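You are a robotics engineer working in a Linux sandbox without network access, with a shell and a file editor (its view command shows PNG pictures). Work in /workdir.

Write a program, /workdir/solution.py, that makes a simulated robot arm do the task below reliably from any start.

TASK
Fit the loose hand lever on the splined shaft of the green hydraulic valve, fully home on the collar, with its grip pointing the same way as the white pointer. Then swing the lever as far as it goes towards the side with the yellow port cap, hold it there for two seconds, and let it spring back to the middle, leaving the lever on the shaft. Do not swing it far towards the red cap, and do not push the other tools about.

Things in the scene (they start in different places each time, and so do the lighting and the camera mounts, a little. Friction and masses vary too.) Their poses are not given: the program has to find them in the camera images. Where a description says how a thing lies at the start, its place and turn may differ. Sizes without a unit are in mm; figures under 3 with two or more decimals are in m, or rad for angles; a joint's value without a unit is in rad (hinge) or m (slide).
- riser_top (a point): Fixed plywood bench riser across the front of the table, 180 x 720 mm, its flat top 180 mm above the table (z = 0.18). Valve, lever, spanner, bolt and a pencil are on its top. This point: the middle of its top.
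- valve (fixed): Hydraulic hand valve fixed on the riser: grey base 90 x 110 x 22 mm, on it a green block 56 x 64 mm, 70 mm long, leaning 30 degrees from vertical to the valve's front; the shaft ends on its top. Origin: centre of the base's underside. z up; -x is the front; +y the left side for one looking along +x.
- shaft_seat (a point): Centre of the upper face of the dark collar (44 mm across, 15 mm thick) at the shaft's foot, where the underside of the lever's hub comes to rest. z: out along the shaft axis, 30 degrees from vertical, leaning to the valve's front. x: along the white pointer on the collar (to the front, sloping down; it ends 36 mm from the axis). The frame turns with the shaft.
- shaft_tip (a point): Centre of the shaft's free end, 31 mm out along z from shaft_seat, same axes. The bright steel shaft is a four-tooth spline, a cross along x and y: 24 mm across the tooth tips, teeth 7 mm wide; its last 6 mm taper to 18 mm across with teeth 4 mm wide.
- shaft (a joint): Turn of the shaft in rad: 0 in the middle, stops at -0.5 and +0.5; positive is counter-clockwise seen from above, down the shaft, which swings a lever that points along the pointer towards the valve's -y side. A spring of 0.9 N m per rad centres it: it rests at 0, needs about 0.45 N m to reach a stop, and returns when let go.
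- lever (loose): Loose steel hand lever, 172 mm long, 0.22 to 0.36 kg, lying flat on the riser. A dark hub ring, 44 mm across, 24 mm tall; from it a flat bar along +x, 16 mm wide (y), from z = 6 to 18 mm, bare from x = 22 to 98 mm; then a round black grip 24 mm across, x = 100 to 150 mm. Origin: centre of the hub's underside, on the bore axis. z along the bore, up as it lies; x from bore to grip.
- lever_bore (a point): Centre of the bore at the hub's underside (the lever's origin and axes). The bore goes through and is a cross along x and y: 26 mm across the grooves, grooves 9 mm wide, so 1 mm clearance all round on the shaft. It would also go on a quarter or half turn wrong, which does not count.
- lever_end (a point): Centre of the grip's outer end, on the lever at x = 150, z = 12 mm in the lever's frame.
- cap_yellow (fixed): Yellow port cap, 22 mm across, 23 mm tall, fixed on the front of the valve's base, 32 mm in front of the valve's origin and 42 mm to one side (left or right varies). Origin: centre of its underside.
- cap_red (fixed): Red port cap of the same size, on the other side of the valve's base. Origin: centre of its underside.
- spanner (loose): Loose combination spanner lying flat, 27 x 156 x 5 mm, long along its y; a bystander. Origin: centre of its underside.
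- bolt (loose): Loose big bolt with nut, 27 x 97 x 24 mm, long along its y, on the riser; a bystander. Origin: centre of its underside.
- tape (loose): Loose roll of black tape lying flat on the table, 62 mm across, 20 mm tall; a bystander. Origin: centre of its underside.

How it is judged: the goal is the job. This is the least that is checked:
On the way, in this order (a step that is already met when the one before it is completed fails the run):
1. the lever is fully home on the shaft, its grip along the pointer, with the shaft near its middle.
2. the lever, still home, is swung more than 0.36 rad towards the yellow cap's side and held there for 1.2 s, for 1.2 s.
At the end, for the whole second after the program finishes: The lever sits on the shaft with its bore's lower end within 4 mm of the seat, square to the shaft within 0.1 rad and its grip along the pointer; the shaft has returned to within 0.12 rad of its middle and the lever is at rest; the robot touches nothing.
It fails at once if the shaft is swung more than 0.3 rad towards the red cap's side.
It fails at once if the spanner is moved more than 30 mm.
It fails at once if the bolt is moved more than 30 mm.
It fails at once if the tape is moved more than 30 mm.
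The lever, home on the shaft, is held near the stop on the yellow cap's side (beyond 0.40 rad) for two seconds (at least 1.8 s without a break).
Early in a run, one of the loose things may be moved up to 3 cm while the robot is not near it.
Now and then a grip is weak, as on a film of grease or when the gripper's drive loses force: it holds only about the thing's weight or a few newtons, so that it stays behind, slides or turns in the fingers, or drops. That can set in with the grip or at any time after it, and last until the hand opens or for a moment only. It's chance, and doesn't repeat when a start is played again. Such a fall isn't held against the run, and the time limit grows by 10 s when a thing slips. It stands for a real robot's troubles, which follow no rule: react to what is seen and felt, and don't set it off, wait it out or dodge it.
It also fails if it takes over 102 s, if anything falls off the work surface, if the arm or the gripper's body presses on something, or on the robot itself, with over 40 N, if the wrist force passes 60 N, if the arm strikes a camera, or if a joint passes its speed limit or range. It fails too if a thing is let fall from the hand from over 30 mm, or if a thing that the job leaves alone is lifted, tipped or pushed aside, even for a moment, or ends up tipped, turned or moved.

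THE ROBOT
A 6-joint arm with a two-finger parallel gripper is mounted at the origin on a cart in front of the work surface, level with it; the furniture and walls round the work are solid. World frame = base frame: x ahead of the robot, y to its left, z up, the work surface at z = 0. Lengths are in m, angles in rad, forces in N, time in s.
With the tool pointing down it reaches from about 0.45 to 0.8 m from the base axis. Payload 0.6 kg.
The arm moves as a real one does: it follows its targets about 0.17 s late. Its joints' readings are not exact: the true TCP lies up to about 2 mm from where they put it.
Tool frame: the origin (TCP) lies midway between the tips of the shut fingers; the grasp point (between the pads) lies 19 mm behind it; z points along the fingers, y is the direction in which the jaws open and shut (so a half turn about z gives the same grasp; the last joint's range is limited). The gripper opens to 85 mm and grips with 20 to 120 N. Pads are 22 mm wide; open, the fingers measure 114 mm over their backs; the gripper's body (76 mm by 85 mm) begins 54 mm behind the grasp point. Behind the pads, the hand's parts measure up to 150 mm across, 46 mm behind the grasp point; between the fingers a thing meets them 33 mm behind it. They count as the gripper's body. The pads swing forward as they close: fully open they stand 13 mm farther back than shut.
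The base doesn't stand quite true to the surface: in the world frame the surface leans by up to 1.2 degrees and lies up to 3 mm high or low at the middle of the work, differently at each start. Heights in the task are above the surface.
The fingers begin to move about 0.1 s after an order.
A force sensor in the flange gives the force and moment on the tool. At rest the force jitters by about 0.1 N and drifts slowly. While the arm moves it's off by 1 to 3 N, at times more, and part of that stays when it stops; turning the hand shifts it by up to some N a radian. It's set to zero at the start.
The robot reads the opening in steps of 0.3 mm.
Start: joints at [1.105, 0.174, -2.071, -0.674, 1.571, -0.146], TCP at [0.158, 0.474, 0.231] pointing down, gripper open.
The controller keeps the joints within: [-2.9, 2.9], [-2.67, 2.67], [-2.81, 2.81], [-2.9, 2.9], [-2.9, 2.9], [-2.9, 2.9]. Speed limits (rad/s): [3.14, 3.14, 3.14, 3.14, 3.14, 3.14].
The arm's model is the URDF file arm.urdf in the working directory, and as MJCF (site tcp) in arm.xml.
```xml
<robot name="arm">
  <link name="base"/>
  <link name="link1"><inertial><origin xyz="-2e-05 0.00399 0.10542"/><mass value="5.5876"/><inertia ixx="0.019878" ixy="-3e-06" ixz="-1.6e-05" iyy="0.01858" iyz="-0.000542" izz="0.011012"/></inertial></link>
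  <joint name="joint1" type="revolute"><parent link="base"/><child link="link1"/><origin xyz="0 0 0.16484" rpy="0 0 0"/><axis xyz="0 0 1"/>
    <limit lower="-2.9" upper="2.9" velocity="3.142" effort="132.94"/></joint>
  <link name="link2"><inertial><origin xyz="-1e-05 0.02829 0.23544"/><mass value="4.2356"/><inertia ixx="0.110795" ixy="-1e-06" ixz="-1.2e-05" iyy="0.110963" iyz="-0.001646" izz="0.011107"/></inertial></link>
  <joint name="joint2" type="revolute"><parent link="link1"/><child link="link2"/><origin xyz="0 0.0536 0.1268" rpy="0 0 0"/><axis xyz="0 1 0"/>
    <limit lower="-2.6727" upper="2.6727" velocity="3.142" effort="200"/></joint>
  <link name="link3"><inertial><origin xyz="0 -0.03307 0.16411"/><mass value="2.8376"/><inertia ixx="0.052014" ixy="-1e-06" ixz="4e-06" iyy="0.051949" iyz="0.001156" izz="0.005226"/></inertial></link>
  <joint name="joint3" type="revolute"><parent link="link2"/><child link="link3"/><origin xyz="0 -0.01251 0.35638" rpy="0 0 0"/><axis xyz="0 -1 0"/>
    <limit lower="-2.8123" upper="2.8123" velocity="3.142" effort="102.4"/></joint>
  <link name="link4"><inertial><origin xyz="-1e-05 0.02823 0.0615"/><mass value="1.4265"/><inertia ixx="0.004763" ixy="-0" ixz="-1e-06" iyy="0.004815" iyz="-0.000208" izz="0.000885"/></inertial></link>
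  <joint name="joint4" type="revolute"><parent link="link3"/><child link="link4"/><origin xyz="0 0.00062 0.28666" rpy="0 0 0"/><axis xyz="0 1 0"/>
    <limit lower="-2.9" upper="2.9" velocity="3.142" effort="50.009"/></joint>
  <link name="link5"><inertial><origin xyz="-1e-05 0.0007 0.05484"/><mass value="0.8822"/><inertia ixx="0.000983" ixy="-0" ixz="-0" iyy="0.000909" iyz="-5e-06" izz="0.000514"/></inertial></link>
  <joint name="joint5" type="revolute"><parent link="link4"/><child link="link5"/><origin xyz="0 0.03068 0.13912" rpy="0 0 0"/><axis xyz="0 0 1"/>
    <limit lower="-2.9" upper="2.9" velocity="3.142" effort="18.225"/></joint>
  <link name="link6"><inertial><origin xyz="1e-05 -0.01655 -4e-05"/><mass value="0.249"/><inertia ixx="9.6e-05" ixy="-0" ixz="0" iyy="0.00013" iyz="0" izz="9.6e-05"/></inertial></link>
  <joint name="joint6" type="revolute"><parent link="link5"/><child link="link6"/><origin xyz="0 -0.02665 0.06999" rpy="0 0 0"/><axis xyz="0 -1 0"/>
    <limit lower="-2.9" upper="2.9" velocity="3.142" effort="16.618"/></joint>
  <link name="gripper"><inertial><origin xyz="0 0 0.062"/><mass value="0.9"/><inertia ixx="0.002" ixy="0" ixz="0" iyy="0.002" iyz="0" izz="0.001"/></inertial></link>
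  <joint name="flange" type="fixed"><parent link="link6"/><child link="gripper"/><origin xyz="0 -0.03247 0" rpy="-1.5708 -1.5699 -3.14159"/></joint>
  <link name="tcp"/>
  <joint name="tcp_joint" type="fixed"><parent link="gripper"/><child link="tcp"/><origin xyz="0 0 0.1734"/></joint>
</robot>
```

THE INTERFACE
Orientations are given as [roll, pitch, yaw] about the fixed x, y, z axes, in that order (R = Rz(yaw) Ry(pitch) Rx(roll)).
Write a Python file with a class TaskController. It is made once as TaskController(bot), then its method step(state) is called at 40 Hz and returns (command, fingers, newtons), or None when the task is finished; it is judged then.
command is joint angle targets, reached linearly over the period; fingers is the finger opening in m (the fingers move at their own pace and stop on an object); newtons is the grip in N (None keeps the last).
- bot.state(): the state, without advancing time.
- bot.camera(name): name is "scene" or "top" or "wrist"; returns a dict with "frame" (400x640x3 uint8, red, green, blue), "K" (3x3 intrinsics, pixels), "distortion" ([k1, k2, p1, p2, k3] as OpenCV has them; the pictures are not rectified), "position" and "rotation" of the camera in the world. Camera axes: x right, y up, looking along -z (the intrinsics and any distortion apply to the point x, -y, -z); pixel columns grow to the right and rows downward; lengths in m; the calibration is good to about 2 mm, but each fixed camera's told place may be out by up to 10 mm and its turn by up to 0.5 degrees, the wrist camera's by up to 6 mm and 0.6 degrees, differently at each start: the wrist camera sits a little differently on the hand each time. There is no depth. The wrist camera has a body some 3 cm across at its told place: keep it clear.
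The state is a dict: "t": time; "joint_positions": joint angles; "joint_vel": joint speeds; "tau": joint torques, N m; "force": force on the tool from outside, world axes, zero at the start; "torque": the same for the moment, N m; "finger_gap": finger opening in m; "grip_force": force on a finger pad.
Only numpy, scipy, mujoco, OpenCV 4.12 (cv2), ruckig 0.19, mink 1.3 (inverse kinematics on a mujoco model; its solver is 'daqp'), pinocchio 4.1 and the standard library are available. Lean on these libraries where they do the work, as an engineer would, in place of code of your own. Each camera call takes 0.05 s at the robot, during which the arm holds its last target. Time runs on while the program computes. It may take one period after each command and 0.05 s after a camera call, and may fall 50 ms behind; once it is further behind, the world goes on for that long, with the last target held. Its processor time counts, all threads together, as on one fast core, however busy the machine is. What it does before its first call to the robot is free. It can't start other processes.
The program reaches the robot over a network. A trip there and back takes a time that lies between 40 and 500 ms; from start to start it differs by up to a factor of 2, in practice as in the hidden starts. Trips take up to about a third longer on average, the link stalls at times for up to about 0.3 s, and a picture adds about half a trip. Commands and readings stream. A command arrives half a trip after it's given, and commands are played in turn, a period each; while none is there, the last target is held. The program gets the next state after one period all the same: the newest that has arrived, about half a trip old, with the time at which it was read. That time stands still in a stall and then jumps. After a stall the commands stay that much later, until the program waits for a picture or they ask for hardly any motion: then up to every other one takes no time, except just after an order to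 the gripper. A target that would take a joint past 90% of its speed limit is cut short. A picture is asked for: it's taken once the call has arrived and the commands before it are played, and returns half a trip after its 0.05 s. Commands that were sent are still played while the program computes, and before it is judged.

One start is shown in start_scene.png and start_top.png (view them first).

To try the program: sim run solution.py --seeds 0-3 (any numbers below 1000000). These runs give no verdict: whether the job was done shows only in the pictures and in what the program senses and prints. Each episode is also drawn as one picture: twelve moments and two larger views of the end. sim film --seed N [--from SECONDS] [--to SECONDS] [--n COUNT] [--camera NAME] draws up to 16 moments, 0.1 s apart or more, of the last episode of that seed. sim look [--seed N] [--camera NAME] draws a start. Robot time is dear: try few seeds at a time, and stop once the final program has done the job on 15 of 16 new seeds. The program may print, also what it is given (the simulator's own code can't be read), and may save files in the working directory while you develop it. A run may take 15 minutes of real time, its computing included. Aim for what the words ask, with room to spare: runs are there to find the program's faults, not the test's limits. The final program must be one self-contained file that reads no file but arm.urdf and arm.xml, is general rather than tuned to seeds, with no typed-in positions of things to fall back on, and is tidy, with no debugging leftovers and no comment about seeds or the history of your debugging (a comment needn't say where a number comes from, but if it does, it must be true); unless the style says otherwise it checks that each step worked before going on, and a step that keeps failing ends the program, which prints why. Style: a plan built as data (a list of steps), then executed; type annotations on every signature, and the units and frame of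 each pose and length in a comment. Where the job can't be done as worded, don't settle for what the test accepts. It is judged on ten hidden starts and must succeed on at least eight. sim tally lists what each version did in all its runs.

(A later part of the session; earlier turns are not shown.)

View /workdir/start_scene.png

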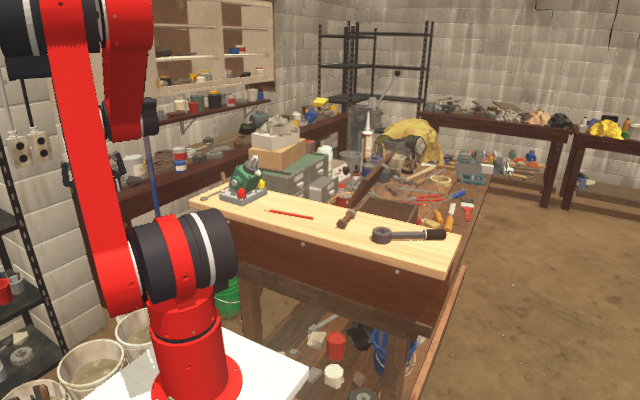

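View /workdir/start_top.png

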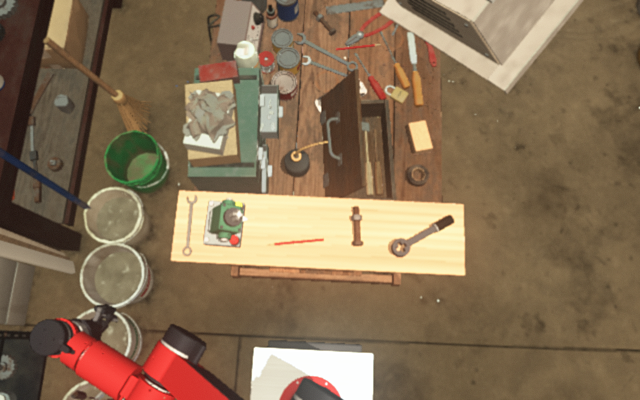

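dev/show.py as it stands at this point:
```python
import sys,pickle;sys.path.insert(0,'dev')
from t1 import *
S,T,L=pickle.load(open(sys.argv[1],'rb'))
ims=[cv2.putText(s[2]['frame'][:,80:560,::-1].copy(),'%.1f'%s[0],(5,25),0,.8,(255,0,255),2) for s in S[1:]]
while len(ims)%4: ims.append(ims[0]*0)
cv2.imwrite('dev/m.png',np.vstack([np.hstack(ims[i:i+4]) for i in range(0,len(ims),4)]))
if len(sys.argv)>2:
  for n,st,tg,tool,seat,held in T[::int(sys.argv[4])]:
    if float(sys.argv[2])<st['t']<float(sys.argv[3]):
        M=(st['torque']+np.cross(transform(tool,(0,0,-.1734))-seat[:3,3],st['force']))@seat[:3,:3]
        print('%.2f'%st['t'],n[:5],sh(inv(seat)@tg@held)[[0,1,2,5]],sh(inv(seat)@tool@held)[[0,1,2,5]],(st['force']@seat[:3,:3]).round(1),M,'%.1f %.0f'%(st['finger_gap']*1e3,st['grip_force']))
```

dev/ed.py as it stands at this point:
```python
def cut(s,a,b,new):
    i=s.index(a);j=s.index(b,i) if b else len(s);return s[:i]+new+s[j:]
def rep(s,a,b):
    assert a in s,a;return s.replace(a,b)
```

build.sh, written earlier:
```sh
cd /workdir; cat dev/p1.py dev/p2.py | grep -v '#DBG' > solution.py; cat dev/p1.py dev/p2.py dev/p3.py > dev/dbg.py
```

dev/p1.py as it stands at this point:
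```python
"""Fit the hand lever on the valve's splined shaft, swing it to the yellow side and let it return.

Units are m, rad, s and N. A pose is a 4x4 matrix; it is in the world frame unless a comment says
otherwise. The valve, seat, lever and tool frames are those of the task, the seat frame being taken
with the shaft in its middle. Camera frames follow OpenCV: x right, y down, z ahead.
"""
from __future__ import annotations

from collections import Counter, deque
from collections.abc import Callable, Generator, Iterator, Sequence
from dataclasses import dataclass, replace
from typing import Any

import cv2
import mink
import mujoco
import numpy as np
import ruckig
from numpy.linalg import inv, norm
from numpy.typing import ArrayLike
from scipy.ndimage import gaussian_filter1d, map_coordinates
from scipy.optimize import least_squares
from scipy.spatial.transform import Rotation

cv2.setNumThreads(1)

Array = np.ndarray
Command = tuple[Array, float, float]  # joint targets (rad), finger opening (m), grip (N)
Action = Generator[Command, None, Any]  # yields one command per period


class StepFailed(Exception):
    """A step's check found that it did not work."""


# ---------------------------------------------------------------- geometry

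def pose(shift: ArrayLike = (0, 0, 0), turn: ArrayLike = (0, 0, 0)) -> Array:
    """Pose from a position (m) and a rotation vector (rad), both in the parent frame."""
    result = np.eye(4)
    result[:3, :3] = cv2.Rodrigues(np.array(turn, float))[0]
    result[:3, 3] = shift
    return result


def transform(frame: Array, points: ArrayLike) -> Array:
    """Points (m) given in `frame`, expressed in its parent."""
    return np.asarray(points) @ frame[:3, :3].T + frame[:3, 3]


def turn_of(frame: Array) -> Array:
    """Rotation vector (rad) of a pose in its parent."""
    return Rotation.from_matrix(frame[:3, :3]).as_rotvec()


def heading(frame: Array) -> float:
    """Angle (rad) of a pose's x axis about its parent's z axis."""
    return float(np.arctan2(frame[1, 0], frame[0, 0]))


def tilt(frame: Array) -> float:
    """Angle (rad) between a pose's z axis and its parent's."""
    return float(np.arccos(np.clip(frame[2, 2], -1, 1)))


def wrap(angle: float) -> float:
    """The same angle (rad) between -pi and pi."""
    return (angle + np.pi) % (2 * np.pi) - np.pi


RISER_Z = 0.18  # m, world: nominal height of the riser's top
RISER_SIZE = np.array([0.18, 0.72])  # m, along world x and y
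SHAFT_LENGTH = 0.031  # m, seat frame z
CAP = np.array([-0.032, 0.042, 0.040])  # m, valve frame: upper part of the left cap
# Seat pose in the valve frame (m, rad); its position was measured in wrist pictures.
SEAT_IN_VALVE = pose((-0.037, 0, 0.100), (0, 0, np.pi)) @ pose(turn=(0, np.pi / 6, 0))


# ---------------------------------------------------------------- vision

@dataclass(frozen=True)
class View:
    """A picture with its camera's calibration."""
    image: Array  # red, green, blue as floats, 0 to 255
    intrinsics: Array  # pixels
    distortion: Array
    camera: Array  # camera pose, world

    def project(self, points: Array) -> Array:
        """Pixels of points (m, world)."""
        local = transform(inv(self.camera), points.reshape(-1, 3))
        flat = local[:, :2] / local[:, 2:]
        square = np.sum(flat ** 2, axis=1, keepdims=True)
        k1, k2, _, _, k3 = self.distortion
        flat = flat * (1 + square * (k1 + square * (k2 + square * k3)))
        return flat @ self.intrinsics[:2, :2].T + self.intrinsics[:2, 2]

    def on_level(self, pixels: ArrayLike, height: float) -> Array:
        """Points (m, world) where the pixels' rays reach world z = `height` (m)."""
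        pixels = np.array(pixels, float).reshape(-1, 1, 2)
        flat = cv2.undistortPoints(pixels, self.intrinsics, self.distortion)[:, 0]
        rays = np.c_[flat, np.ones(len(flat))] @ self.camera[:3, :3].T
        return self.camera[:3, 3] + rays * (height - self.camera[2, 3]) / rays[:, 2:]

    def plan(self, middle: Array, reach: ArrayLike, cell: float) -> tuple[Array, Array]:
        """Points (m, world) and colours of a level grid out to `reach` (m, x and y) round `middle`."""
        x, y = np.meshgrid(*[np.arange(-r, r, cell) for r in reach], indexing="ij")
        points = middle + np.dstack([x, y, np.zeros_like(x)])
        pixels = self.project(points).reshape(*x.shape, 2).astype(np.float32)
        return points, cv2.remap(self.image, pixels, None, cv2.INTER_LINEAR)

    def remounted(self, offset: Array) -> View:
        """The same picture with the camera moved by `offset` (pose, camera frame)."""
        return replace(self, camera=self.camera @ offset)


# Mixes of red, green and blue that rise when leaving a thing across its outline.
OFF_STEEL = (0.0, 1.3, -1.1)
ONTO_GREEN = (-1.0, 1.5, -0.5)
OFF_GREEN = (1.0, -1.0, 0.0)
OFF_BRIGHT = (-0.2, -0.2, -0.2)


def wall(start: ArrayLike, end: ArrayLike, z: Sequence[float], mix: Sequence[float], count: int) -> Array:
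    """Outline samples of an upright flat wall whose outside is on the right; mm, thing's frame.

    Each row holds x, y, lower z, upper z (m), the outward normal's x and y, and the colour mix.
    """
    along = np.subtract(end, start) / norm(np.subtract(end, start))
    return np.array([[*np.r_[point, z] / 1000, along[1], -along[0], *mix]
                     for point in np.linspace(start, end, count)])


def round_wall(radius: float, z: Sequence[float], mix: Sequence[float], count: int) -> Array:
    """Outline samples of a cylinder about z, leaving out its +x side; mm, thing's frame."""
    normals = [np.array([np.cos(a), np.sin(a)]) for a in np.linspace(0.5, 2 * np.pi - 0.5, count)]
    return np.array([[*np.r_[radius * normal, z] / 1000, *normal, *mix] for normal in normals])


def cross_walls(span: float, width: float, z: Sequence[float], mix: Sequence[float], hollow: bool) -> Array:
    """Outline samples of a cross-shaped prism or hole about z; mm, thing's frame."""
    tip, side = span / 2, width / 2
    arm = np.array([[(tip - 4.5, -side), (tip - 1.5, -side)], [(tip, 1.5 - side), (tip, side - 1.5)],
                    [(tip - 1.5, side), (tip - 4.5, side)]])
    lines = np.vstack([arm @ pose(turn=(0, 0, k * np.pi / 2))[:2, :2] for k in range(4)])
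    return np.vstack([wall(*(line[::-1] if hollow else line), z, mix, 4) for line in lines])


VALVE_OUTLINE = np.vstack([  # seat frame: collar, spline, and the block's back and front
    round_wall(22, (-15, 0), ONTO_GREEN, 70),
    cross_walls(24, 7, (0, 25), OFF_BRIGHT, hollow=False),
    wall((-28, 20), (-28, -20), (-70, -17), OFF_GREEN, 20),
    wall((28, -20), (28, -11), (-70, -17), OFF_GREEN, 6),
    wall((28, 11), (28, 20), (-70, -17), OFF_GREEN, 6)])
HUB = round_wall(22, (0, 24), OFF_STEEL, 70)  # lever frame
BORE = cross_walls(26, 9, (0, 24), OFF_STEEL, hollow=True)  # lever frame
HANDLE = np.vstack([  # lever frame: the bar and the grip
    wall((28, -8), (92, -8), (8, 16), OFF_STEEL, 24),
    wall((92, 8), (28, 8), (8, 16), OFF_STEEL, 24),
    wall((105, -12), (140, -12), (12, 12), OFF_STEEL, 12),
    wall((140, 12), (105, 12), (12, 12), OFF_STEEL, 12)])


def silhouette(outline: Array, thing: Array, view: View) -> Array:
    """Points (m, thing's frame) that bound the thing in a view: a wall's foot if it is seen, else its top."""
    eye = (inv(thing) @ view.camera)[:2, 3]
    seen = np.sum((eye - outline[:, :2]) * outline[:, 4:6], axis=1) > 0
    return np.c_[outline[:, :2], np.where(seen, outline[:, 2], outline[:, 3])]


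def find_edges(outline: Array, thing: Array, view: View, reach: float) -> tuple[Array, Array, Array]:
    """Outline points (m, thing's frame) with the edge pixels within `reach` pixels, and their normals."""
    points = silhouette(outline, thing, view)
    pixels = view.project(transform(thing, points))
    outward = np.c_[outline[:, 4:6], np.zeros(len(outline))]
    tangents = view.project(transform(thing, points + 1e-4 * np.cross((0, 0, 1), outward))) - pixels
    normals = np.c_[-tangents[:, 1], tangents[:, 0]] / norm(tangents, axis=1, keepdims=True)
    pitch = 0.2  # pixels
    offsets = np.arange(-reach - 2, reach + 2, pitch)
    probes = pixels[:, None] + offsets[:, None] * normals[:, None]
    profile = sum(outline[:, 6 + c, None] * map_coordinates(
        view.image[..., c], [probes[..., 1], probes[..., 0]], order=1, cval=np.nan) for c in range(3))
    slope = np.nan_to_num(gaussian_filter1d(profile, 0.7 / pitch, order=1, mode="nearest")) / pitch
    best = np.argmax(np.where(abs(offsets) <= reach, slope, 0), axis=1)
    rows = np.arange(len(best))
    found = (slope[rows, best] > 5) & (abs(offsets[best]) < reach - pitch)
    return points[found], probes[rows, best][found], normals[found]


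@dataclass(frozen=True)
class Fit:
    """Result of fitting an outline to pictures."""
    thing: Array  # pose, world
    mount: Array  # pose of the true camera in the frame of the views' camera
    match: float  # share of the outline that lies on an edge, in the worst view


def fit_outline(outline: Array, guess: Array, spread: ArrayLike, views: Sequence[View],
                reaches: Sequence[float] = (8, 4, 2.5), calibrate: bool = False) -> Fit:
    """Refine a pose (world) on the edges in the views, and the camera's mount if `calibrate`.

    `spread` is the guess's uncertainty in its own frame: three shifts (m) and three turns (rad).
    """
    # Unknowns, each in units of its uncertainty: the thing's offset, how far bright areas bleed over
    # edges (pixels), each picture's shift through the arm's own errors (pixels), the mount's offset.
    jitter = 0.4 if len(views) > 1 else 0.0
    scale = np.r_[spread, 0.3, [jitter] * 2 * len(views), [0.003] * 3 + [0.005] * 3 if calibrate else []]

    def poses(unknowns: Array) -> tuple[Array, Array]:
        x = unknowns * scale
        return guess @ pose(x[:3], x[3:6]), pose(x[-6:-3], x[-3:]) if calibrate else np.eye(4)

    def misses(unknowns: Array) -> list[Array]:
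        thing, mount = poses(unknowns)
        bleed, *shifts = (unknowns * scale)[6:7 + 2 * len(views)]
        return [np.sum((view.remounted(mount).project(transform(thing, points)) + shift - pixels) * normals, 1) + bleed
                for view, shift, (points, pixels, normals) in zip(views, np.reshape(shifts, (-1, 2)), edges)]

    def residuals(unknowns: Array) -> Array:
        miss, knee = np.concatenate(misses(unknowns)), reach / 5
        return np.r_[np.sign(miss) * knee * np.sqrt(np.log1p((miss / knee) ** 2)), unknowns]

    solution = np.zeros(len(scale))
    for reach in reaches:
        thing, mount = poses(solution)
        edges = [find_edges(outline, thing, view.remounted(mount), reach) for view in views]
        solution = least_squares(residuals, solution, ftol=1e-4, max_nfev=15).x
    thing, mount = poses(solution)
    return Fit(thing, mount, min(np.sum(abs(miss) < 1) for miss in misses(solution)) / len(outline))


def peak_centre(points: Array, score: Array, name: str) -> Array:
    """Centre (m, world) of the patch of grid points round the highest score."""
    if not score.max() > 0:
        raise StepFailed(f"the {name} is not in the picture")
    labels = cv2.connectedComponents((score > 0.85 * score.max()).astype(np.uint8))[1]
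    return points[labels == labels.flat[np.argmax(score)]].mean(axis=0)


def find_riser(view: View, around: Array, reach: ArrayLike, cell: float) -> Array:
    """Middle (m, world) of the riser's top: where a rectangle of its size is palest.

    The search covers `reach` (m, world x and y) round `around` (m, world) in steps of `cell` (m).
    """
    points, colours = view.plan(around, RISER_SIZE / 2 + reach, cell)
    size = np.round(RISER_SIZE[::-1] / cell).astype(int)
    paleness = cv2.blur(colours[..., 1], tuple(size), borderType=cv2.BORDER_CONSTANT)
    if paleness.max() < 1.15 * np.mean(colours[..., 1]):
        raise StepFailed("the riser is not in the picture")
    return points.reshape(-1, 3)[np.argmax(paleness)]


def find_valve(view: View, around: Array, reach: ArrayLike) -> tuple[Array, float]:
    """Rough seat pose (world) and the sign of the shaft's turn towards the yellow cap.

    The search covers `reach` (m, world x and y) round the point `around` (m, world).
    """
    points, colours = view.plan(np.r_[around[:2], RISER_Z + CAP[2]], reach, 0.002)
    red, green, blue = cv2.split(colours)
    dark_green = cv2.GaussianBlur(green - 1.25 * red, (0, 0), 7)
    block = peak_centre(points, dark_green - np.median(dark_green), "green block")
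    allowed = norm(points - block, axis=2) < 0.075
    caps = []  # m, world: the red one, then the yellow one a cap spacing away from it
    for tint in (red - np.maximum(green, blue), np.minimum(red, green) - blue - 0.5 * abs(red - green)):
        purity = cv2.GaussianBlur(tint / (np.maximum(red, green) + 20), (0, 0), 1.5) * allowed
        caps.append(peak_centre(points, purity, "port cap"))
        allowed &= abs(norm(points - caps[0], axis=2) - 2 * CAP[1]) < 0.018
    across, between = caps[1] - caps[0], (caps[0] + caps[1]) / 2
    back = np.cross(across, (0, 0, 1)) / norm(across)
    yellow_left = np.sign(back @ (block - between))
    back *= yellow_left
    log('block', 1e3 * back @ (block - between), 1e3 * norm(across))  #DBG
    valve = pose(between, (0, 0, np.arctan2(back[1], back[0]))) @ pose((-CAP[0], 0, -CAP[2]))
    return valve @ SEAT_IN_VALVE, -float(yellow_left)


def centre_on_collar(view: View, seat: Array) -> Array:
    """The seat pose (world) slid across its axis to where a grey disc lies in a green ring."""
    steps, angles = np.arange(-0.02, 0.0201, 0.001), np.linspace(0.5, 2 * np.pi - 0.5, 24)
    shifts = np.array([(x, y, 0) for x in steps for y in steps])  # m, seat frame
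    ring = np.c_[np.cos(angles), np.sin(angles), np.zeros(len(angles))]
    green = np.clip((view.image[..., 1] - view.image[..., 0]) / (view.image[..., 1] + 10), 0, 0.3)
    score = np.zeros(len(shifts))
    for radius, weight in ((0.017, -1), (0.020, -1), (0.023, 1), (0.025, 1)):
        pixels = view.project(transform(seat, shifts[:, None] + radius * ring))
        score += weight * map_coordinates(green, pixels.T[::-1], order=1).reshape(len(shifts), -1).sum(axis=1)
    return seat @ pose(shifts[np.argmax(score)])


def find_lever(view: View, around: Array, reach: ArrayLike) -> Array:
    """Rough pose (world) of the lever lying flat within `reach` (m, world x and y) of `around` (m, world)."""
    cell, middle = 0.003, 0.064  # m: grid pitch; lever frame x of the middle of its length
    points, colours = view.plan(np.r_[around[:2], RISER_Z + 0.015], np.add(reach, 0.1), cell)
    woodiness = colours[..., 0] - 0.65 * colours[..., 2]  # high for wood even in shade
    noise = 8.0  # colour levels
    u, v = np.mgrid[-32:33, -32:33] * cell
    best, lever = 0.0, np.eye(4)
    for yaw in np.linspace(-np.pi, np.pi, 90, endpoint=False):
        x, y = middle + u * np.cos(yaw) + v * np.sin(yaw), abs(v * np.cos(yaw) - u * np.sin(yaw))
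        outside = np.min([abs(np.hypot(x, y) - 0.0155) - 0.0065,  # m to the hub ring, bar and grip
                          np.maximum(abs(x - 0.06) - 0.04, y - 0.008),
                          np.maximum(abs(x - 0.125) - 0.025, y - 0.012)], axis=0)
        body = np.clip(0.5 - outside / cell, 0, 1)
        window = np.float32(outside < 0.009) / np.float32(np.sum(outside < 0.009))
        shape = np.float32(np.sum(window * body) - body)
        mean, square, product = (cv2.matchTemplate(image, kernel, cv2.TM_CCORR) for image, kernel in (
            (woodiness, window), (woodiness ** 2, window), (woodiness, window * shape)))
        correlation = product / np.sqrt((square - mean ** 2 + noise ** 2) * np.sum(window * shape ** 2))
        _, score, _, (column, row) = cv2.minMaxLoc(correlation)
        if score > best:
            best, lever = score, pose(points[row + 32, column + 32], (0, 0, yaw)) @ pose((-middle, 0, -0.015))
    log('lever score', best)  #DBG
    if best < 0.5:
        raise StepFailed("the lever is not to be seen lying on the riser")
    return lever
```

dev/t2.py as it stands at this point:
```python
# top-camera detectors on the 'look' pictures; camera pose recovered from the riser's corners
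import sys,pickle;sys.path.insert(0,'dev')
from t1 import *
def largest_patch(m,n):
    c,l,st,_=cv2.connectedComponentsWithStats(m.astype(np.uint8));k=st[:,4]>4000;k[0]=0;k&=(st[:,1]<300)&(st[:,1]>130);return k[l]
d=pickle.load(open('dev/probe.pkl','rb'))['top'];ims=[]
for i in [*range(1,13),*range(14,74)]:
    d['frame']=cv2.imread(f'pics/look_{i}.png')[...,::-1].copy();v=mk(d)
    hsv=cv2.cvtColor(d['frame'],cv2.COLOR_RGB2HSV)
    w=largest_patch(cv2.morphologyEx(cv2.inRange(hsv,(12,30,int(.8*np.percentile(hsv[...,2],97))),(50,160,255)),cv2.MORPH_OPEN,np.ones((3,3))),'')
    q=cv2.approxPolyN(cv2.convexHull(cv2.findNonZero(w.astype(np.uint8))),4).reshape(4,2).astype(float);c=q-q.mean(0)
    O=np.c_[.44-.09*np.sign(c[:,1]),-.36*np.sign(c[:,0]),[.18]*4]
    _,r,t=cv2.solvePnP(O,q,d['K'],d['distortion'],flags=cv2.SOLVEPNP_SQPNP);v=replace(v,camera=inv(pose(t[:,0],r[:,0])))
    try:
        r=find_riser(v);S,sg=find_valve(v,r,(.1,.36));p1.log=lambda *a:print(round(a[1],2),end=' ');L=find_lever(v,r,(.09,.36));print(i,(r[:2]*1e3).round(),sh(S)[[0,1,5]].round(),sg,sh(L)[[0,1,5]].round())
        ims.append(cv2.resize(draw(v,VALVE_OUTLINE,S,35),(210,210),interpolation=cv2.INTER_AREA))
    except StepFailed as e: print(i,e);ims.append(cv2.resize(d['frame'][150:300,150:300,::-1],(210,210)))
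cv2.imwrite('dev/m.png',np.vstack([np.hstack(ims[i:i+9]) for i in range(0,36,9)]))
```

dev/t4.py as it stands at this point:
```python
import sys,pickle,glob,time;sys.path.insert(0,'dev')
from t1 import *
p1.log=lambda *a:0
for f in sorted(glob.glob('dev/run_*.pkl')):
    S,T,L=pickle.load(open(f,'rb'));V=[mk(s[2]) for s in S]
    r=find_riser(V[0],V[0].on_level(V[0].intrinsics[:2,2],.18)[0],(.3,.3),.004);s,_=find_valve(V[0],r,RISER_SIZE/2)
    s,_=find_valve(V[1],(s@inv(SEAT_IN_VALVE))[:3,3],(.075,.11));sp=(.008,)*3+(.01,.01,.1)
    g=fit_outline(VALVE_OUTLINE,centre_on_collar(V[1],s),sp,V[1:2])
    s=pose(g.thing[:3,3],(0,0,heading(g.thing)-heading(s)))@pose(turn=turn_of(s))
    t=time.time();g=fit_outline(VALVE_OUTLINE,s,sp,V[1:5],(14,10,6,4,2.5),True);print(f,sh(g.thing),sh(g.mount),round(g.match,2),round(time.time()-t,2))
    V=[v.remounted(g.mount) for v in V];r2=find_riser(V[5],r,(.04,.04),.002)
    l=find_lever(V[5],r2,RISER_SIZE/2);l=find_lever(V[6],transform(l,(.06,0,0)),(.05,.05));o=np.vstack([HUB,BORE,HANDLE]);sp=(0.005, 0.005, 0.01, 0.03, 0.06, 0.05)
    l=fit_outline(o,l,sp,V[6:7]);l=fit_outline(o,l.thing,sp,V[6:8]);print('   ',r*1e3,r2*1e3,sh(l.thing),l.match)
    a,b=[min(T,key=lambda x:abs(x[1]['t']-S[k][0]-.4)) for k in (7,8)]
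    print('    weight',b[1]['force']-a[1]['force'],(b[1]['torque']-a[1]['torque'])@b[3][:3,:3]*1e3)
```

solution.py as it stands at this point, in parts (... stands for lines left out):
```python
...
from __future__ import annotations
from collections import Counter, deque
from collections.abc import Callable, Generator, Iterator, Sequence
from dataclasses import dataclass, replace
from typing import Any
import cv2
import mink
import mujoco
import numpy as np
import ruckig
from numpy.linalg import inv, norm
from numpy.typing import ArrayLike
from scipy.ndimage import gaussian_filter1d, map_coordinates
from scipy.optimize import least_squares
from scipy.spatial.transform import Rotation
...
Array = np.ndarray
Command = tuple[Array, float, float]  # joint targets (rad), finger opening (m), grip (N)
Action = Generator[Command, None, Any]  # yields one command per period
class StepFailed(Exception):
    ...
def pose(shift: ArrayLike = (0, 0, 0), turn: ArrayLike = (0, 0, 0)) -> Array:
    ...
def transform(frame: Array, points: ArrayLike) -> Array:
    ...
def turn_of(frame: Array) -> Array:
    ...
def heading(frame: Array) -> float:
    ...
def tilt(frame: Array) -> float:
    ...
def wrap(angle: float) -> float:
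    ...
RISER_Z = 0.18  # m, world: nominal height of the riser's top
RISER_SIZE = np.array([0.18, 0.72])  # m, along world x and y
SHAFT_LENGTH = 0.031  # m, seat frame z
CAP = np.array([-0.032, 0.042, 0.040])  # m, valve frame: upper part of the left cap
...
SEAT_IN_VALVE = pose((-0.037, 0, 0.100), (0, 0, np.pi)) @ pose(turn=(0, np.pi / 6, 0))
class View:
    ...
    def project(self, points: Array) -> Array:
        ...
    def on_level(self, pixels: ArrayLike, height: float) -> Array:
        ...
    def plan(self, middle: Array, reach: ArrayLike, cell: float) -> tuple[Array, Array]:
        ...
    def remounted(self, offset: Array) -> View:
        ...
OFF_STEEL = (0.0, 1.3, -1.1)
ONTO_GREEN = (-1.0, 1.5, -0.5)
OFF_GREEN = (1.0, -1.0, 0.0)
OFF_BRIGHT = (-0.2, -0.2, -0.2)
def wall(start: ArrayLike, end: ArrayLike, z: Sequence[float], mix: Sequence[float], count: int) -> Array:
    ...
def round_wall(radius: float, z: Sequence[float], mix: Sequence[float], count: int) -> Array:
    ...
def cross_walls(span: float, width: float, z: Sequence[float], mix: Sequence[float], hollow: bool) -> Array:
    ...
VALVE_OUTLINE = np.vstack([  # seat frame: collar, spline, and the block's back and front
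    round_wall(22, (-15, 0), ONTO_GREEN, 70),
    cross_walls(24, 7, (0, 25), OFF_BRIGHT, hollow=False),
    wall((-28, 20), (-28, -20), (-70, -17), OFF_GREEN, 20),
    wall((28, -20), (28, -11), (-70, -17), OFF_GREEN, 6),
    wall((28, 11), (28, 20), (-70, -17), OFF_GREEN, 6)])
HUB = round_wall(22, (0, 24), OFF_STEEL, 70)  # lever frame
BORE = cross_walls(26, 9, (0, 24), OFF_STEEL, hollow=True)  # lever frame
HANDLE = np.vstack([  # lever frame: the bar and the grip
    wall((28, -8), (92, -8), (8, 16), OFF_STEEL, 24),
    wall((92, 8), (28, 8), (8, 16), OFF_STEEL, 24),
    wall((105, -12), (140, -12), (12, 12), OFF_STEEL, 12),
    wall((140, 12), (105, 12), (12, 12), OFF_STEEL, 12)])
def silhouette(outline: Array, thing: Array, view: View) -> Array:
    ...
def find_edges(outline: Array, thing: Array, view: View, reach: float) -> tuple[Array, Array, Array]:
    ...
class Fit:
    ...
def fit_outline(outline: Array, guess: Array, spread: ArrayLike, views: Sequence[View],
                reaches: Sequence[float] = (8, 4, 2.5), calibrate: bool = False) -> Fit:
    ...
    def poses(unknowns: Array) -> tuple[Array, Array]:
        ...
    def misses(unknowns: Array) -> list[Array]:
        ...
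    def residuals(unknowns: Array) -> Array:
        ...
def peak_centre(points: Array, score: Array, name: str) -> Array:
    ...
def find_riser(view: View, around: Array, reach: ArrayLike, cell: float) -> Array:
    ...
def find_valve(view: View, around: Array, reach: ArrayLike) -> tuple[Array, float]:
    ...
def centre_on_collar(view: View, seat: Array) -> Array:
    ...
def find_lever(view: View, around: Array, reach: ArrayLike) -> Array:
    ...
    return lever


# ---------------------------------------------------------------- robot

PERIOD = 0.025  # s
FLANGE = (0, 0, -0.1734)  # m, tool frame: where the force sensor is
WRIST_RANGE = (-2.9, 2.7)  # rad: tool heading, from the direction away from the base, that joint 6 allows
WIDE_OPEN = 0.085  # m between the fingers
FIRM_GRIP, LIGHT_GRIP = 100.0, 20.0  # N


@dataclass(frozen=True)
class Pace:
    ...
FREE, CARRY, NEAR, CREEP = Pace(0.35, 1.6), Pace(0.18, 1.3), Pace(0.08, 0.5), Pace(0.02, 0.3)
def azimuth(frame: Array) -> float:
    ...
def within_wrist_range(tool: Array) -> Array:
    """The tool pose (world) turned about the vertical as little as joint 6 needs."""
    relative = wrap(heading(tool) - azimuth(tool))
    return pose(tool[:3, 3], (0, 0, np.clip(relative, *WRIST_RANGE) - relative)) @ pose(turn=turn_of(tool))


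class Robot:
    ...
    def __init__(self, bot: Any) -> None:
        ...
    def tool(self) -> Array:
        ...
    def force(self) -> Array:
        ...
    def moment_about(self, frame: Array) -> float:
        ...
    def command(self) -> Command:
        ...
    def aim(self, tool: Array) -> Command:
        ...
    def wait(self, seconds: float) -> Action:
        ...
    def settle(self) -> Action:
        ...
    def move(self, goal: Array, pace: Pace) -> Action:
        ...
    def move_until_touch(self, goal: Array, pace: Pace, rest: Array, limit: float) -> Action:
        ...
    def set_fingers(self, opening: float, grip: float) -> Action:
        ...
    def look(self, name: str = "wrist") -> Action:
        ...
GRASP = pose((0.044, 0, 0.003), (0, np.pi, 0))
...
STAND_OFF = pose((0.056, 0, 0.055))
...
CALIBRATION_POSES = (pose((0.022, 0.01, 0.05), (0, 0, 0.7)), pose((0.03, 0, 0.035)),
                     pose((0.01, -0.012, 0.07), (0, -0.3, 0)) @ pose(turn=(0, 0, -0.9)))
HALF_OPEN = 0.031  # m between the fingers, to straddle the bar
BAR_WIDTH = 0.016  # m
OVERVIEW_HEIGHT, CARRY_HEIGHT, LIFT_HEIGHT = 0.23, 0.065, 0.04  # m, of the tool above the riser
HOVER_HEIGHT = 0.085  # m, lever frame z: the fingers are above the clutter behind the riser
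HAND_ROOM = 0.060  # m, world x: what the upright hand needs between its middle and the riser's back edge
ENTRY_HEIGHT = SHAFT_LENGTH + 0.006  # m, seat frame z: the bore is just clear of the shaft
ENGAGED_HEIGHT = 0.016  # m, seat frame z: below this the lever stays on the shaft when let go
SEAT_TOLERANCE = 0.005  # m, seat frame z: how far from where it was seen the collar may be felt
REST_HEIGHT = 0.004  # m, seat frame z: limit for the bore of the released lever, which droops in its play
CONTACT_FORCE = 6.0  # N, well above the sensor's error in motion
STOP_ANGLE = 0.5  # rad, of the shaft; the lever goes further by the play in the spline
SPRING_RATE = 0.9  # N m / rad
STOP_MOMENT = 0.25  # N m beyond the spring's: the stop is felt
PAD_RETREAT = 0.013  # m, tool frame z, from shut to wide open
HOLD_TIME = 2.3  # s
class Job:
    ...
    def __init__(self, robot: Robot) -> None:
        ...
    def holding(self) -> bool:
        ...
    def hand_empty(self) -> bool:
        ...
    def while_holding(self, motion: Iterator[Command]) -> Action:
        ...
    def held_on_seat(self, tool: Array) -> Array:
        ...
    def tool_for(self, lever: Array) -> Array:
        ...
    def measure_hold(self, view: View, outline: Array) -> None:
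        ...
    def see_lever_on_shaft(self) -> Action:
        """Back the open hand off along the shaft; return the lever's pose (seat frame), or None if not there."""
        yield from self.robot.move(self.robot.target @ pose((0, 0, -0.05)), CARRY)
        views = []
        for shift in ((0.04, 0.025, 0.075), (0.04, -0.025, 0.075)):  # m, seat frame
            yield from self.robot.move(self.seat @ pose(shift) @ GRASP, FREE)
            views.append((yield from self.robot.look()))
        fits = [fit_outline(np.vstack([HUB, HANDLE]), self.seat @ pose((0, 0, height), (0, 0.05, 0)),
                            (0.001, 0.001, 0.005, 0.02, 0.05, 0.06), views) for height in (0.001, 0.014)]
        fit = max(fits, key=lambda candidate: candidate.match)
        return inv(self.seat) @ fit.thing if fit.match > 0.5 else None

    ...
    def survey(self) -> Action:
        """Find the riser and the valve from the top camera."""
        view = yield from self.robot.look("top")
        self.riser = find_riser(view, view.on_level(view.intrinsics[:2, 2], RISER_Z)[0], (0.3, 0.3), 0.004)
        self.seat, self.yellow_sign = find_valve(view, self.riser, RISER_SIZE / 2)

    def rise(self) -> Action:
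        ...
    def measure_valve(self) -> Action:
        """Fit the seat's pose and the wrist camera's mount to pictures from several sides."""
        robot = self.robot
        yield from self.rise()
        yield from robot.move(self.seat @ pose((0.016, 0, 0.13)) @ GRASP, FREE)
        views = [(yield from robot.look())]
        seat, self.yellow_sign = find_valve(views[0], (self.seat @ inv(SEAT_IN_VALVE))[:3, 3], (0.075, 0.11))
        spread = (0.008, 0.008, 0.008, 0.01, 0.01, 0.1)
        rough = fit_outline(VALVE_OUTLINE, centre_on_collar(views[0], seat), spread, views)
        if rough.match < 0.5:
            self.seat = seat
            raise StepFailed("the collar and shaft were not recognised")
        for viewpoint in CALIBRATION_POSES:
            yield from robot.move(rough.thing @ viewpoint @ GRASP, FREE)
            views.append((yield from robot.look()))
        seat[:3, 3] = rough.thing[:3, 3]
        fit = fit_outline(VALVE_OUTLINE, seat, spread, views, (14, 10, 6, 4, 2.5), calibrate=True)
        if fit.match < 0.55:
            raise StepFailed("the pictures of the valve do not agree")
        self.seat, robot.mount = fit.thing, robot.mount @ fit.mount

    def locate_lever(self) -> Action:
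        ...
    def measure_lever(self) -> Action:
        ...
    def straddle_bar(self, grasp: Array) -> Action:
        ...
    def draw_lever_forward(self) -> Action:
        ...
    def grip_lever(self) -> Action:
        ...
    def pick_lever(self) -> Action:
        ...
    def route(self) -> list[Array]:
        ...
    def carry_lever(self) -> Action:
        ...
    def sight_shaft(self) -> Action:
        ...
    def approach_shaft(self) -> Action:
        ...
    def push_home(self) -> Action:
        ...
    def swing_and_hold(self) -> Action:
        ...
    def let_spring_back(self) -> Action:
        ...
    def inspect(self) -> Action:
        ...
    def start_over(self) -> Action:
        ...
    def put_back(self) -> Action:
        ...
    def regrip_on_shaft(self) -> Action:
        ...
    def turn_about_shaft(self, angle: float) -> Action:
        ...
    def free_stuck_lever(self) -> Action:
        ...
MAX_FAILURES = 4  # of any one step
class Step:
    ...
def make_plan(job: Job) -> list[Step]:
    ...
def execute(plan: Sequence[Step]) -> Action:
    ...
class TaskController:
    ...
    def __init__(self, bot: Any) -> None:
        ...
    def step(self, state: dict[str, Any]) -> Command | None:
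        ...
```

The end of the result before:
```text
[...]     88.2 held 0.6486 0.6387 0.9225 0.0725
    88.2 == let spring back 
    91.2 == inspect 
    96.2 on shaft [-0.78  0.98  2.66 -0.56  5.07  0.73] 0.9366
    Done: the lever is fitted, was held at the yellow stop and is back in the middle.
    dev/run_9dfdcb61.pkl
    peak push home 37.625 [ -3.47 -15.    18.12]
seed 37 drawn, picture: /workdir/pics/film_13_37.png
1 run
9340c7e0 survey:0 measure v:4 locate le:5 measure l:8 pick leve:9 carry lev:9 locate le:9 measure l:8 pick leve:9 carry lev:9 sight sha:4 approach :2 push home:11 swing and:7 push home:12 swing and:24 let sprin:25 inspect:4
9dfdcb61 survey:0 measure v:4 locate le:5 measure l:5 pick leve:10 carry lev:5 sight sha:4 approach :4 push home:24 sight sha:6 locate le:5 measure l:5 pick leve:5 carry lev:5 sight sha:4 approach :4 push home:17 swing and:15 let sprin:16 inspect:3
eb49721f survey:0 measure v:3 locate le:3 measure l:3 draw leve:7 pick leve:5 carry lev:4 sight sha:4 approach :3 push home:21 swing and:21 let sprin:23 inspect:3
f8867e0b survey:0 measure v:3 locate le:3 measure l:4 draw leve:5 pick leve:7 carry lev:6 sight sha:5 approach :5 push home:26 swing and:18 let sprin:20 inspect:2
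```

```bash
cd /workdir; python3 dev/show.py dev/run_9340c7e0.pkl; python3 -c "
import cv2,numpy as np
m=cv2.imread('dev/m.png');cv2.imwrite('dev/m.png',np.vstack([cv2.resize(m[:260,:960],None,fx=2,fy=2),m[:400]]))"
```

View /workdir/dev/m.png

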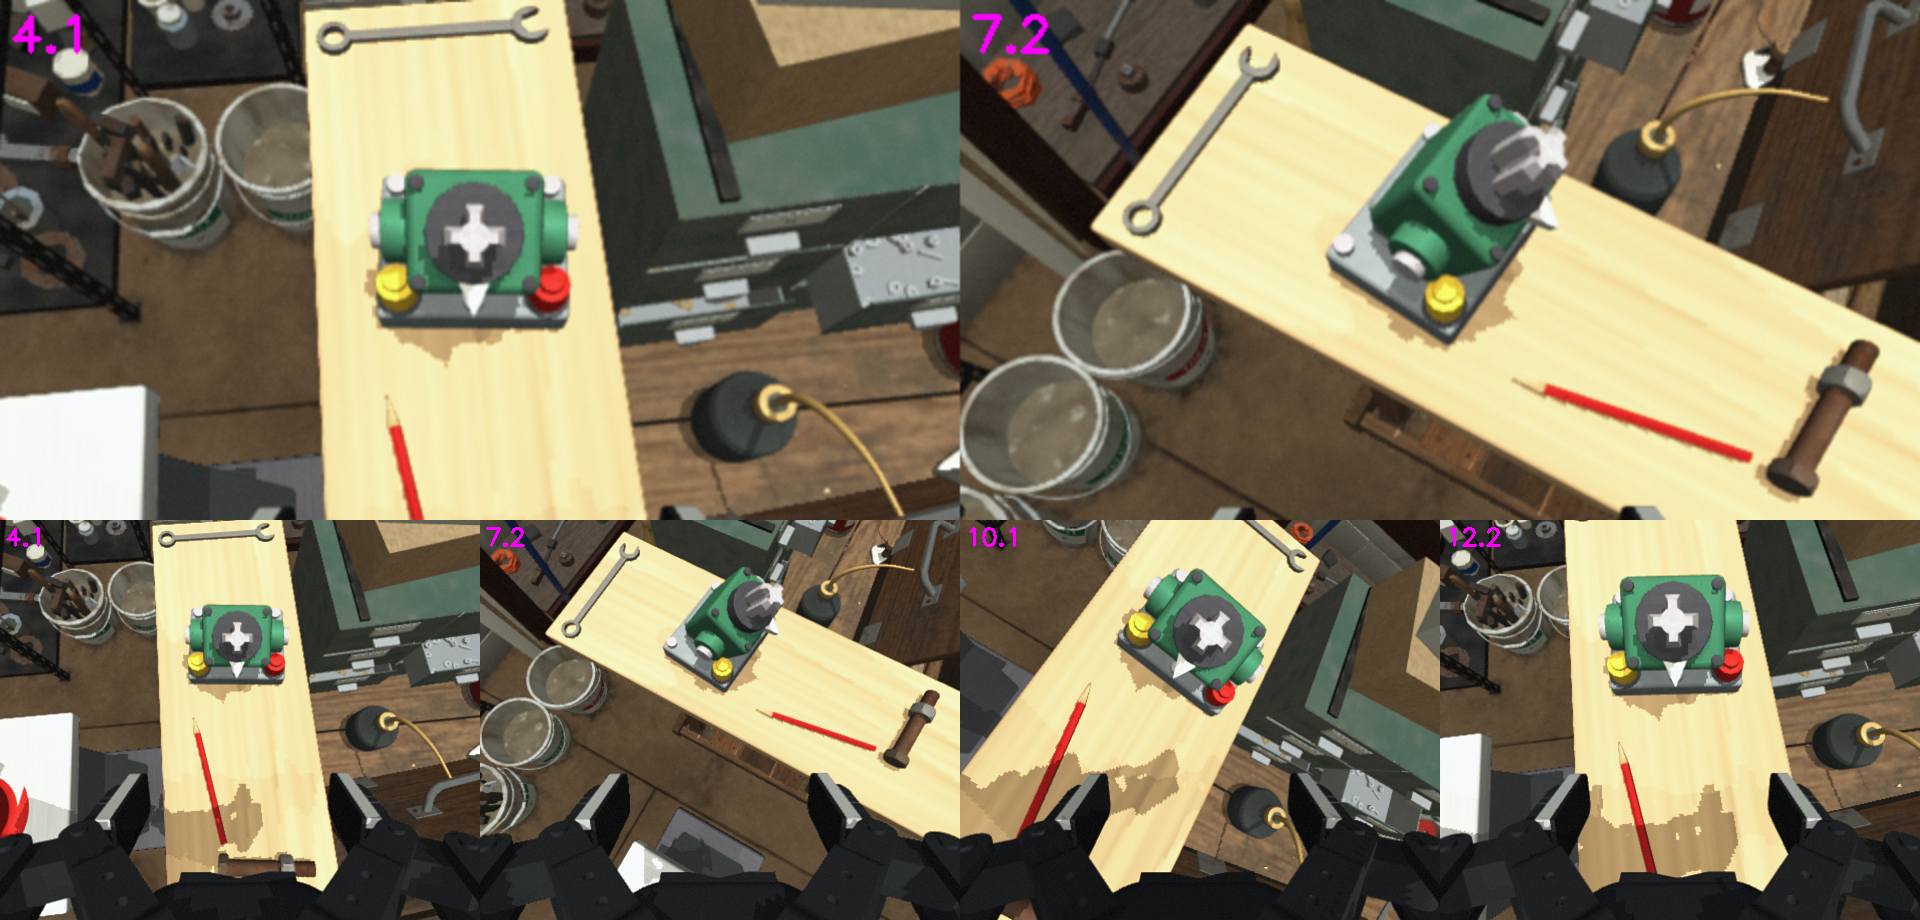

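```bash
cd /workdir/dev; python3 - <<'E'
from ed import *
s=open('p1.py').read()
s=cut(s,"def find_valve","    red, green, blue = cv2.split",'''def find_valve(view: View, riser: Array) -> Array:
    """Rough seat pose (world) from the block and its caps, seen from high above the riser (m, world)."""
    points, colours = view.plan(riser + (0, 0, CAP[2]), RISER_SIZE / 2 + 0.005, 0.002)
''')
s=cut(s,"    dark_green = cv2","    allowed = norm",'''    dark_green = green - 1.25 * red
    dark_green = cv2.GaussianBlur(dark_green - np.median(dark_green), (0, 0), 8, borderType=cv2.BORDER_CONSTANT)
    block = peak_centre(points, dark_green, "green block")
''')
s=cut(s,"    yellow_left =","    log('block'","    back *= np.sign(back @ (block - between))\n")
s=rep(s,"SEAT_IN_VALVE, -float(yellow_left)\n",'''SEAT_IN_VALVE


def read_yellow_side(view: View, seat: Array) -> float:
    """Sign of the shaft's turn towards the yellow cap, for a seat pose (world) seen from the front."""
    names = []
    for side in (-1, 1):  # along the valve's y
        pixel = view.project(transform(seat @ inv(SEAT_IN_VALVE), CAP * (1, side, 1)))[0]
        red, green, blue = np.median(cv2.getRectSubPix(view.image, (11, 11), tuple(pixel)), axis=(0, 1))
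        log('cap', red, green, blue)  #DBG
        names.append("none" if blue > 0.7 * red else "yellow" if green > (red + blue) / 2 else "red")
    if sorted(names) != ["red", "yellow"]:
        raise StepFailed("a red and a yellow cap were not found in their places")
    return 1.0 if names[0] == "yellow" else -1.0
''')
s=rep(s,"np.arange(-0.02, 0.0201, 0.001)","np.linspace(-0.033, 0.033, 45)")
open('p1.py','w').write(s)
s=open('p2.py').read()
s=rep(s,"self.seat, self.yellow_sign = find_valve(view, self.riser, RISER_SIZE / 2)","self.seat = find_valve(view, self.riser)")
s=rep(s,"self.seat, self.yellow_sign)  #DBG","self.seat)  #DBG")
s=cut(s,"        seat, self.yellow_sign = find_valve","        for viewpoint in",'''        self.seat = centre_on_collar(views[0], self.seat)
        spread = (0.008, 0.008, 0.008, 0.01, 0.01, 0.1)
        rough = max((fit_outline(VALVE_OUTLINE, swivel(self.seat, yaw), spread, views) for yaw in (0, -0.15, 0.15)),
                    key=lambda candidate: candidate.match)
        log(self.seat, rough.thing, rough.match)  #DBG
        if rough.match < 0.45:
            raise StepFailed("the collar and shaft were not recognised")
        seat = swivel(self.seat, wrap(heading(rough.thing) - heading(self.seat)))  # on a level base
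        seat[:3, 3] = rough.thing[:3, 3]
''')
s=rep(s,'''robot.look()))
        seat[:3, 3] = rough.thing[:3, 3]
''','''robot.look()))
''')
s=rep(s,"rough.thing @ viewpoint","seat @ viewpoint")
s=rep(s,'''if fit.match < 0.55:
            raise StepFailed("the pictures of the valve do not agree")
''','''if fit.match < 0.45:
            raise StepFailed("the pictures of the valve do not agree")
        self.yellow_sign = read_yellow_side(views[0].remounted(fit.mount), fit.thing)
''')
s=rep(s,"pose(tool[:3, 3], (0, 0, np.clip(relative, *WRIST_RANGE) - relative)) @ pose(turn=turn_of(tool))","swivel(tool, np.clip(relative, *WRIST_RANGE) - relative)")
s=rep(s,"WRIST_RANGE = (-2.9, 2.7)","WRIST_RANGE = (-2.9, 2.72)")
open('p2.py','w').write(s)
s=open('p1.py').read()
s=rep(s,"def heading",'''def swivel(frame: Array, angle: float) -> Array:
    """A pose turned on the spot by an angle (rad) about its parent's z axis."""
    return pose(frame[:3, 3], (0, 0, angle)) @ pose(turn=turn_of(frame))


def heading''')
open('p1.py','w').write(s)
s=open('t2.py').read()
s=rep(s,"r=find_riser(v);S,sg=find_valve(v,r,(.1,.36));","r=find_riser(v,v.on_level(v.intrinsics[:2,2],.18)[0],(.3,.3),.004);S=find_valve(v,r);sg='';")
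open('t2.py','w').write(s)
E
cd ..; sh dev/build.sh; python3 dev/t2.py | sed 's/\[[^[]*$//' | paste - - -
cat > dev/t5.py <<'E'
import sys,pickle,glob;sys.path.insert(0,'dev')
import dbg,t1,numpy as np
for f in sorted(glob.glob('dev/run_*.pkl')+glob.glob('dev/old/run_*.pkl')):
    S,T,L=pickle.load(open(f,'rb'))
    if '9340' in f: del S[2]
    it=iter(S)
    class R:
        mount=np.eye(4);target=np.eye(4)
        def move(s,*a): yield
        def look(s,n=''):
            v=t1.mk(next(it)[2]);yield;return dbg.View(v.image,v.intrinsics,v.distortion,v.camera)
    j=dbg.Job(R());list(j.survey());list(j.measure_valve());print(f,j.yellow_sign)
E
python3 dev/t5.py | grep -v -e block -e '0.18\]'
```

```text
block 38.801695375940845 87.37929274959025	0.91 1 [438.   3.] [ 438.  196. -105.]  	34.56 0.91 2 [440.   1.] [454. 145. -82.]  
37.34 0.89 3 [441.   3.] [ 435.  178. -103.]  	35.89 0.89 4 [440.  -0.] [466. 173. -91.]  	37.05 0.92 5 [439.   1.] [ 440.  159. -104.]  
34.54 0.9 6 [440.   3.] [421. 199. -99.]  	36.39 0.9 7 [441.   3.] [445. 124. -96.]  	36.27 0.9 8 [438.   2.] [ 435.  199. -100.]  
33.64 0.89 9 [440.   3.] [459. 192. -86.]  	35.02 0.88 10 [441.   1.] [426. 210. -85.]  	36.55 0.88 11 [440.   3.] [ 448.  174. -102.]  
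37.69 0.88 12 [440.   1.] [ 423.  177. -106.]  	35.85 0.87 14 [439.   1.] [ 442.  183. -101.]  	38.94 0.88 15 [439.   2.] [441. 203. -99.]  
30.36 0.87 16 [441.   1.] [476. 149. -86.]  	33.76 0.89 17 [438.   3.] [ 447.  112. -105.]  	35.79 0.9 18 [438.   3.] [427. 183. -97.]  
36.3 0.88 19 [441.   2.] [455. 213. -96.]  	35.22 0.85 20 [439.   4.] [ 443.  176. -104.]  	36.09 0.92 21 [440.  -0.] [ 429.  174. -105.]  
37.22 0.85 22 [440.   2.] [437. 170. -93.]  	36.07 0.91 23 [439.   3.] [ 438.  198. -103.]  	34.93 0.92 24 [440.   2.] [465. 118. -88.]  
40.26 0.91 25 [438.   2.] [ 424.  199. -102.]  	36.45 0.84 26 [439.   1.] [457. 187. -92.]  	36.93 0.87 27 [439.   1.] [456. 105. -95.]  
34.97 0.86 28 [441.   1.] [451. 164. -88.]  	35.42 0.9 29 [442.   1.] [454. 200. -98.]  	37.71 0.9 30 [439.   3.] [ 417.  182. -105.]  
36.62 0.88 31 [442.   2.] [438. 152. -99.]  	31.76 0.89 32 [440.   2.] [462. 112. -91.]  	35.31 0.89 33 [440.   3.] [445. 175. -94.]  
34.63 0.91 34 [442.   3.] [455. 186. -98.]  	36.77 0.91 35 [440.   3.] [453. 191. -99.]  	36.63 0.87 36 [440.   2.] [441. 199. -89.]  
36.2 0.88 37 [440.   4.] [438. 174. -82.]  	37.77 0.88 38 [441.   2.] [435. 181. -96.]  	36.21 0.87 39 [440.   1.] [432. 180. -88.]  
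35.69 0.88 40 [440.   2.] [466. 139. -89.]  	35.0 0.92 41 [442.   1.] [455. 143. -98.]  	37.01 0.89 42 [440.   3.] [ 418.  192. -105.]  
35.0 0.89 43 [441.  -0.] [446. 144. -84.]  	36.32 0.86 44 [441.   4.] [453. 168. -87.]  	35.12 0.89 45 [441.   3.] [459. 145. -84.]  
35.23 0.91 46 [440.   2.] [447. 176. -81.]  	35.61 0.89 47 [442.   3.] [466. 134. -85.]  	36.53 0.92 48 [439.   3.] [436. 185. -90.]  
36.48 0.88 49 [442.   1.] [ 436.  153. -103.]  	34.85 0.87 50 [441.   3.] [440. 178. -88.]  	35.92 0.88 51 [442.   4.] [447. 203. -90.]  
37.41 0.9 52 [440.   1.] [432. 178. -81.]  	35.94 0.87 53 [438.   1.] [ 432.  188. -100.]  	39.17 0.87 54 [442.   3.] [ 444.  155. -105.]  
33.45 0.9 55 [439.   0.] [465. 124. -82.]  	33.94 0.87 56 [438.   1.] [458. 118. -91.]  	35.05 0.88 57 [442.   1.] [ 421.  177. -100.]  
36.61 0.86 58 [438.   2.] [457. 164. -87.]  	35.74 0.87 59 [442.  -0.] [433. 165. -97.]  	33.96 0.9 60 [440.   3.] [ 421.  181. -100.]  
35.06 0.87 61 [441.   1.] [435. 170. -96.]  	35.85 0.91 62 [439.   1.] [466.  59. -81.]  	35.06 0.9 63 [439.  -0.] [438. 199. -87.]  
34.99 0.91 64 [442.   2.] [454. 107. -98.]  	34.2 0.87 65 [440.   3.] [446. 175. -92.]  	36.37 0.87 66 [439.   4.] [444. 172. -98.]  
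34.35 0.87 67 [439.   2.] [ 434.  156. -100.]  	36.21 0.87 68 [439.   2.] [422. 209. -90.]  	37.08 0.88 69 [440.   1.] [452. 163. -98.]  
36.75 0.86 70 [442.   1.] [446. 179. -89.]  	35.58 0.86 71 [440.   1.] [446. 161. -87.]  	38.13 0.88 72 [440.   2.] [430. 202. -80.]  
34.52 0.83 73 [442.   4.] [438. 205. -89.]  		
0.0 [460.21  63.97 286.75   0.    30.   -80.59] [459.08  67.33 280.95  -0.01  29.6  -79.98] 0.9
0.0 valve [455.85  59.45 282.11  -0.22  29.58 -79.99] [-4.65  5.28 -2.02 -0.18  0.04  0.01] 0.6933
0.0 cap 185.8005 149.75937 43.018143
0.0 cap 149.82329 24.12539 21.25538
dev/old/run_43a20994.pkl 1.0
0.0 [426.75 205.36 279.25   0.    30.   -90.06] [426.18 208.89 271.79   0.48  29.36 -88.87] 0.88
0.0 valve [425.11 208.74 274.73   0.39  29.27 -88.74] [-1.38 -0.02 -3.15  0.16  0.11  0.13] 0.82
0.0 cap 221.77682 43.743687 38.146816
0.0 cap 250.88573 242.984 84.25861
dev/old/run_5ee149f6.pkl -1.0
0.0 [432.64 196.2  283.75   0.    30.   -88.83] [433.28 199.83 277.53   0.04  29.52 -88.68] 0.82
0.0 valve [434.6  201.21 281.    -0.37  30.06 -88.73] [ 0.52 -2.18 -2.51  0.08  0.24  0.14] 0.8267
0.0 cap 240.06549 50.928715 42.841576
0.0 cap 247.6182 232.29239 75.056305
dev/old/run_74a5c457.pkl -1.0
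0.0 [ 431.33  197.17  279.25    0.     30.   -105.92] [ 431.25  196.06  283.15    0.2    30.06 -104.83] 0.8933
0.0 valve [ 430.76  197.63  287.01   -0.04   30.18 -105.04] [-3.66 -1.6  -2.29  0.21  0.5   0.13] 0.7533
0.0 cap 221.68173 193.01257 60.906235
0.0 cap 169.91444 45.732265 38.695946
dev/old/run_b90f7a47.pkl 1.0
0.0 [ 428.34  174.22  277.      0.     30.   -102.94] [ 428.63  174.13  277.63   -0.55   30.59 -103.58] 0.92
0.0 valve [ 426.96  175.73  283.03    0.03   30.74 -103.58] [-3.01 -2.38 -4.45  0.09  0.23  0.14] 0.7933
0.0 cap 153.8436 125.45546 35.629536
0.0 cap 117.342026 22.11554 19.55777
dev/old/run_f8867e0b.pkl 1.0
0.0 [443.57 127.9  283.     0.    30.   -95.44] [443.56 127.31 285.01  -0.44  29.55 -96.02] 0.9133
0.0 valve [442.05 126.62 286.49  -0.52  30.11 -96.15] [-3.82  0.97 -0.26  0.24  0.49  0.23] 0.78
0.0 cap 242.71692 56.907307 48.535873
0.0 cap 237.75427 217.40591 68.49498
dev/run_9340c7e0.pkl -1.0
0.0 [423.39 188.11 280.     0.    30.   -87.78] [422.88 193.79 270.29  -4.14  29.38 -87.55] 0.8733
0.0 valve [423.62 190.24 276.36  -0.38  29.24 -87.58] [-0.88  0.56 -5.47 -0.1   0.31  0.1 ] 0.8
0.0 cap 217.60623 217.62495 68.28139
0.0 cap 203.95634 45.550526 38.895813
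dev/run_9dfdcb61.pkl 1.0
0.0 [ 434.4   153.24  283.      0.     30.   -104.46] [ 436.28  159.8   272.15   -0.65   29.49 -105.63] 0.9533
0.0 valve [ 436.53  159.31  280.73   -0.23   29.86 -105.69] [-1.91 -1.24 -6.68  0.22  0.41  0.14] 0.76
0.0 cap 229.10141 189.07349 58.427032
0.0 cap 193.16666 36.07692 31.788834
dev/run_eb49721f.pkl 1.0
0.0 [ 428.34  174.22  277.      0.     30.   -102.94] [ 428.63  174.13  277.63   -0.55   30.59 -103.58] 0.92
0.0 valve [ 426.94  175.76  282.92    0.03   30.77 -103.55] [-3.07 -2.39 -4.42  0.08  0.23  0.14] 0.8
0.0 cap 153.73805 125.4035 35.676113
0.0 cap 117.29785 22.075745 19.550598
dev/run_f8867e0b.pkl 1.0
```

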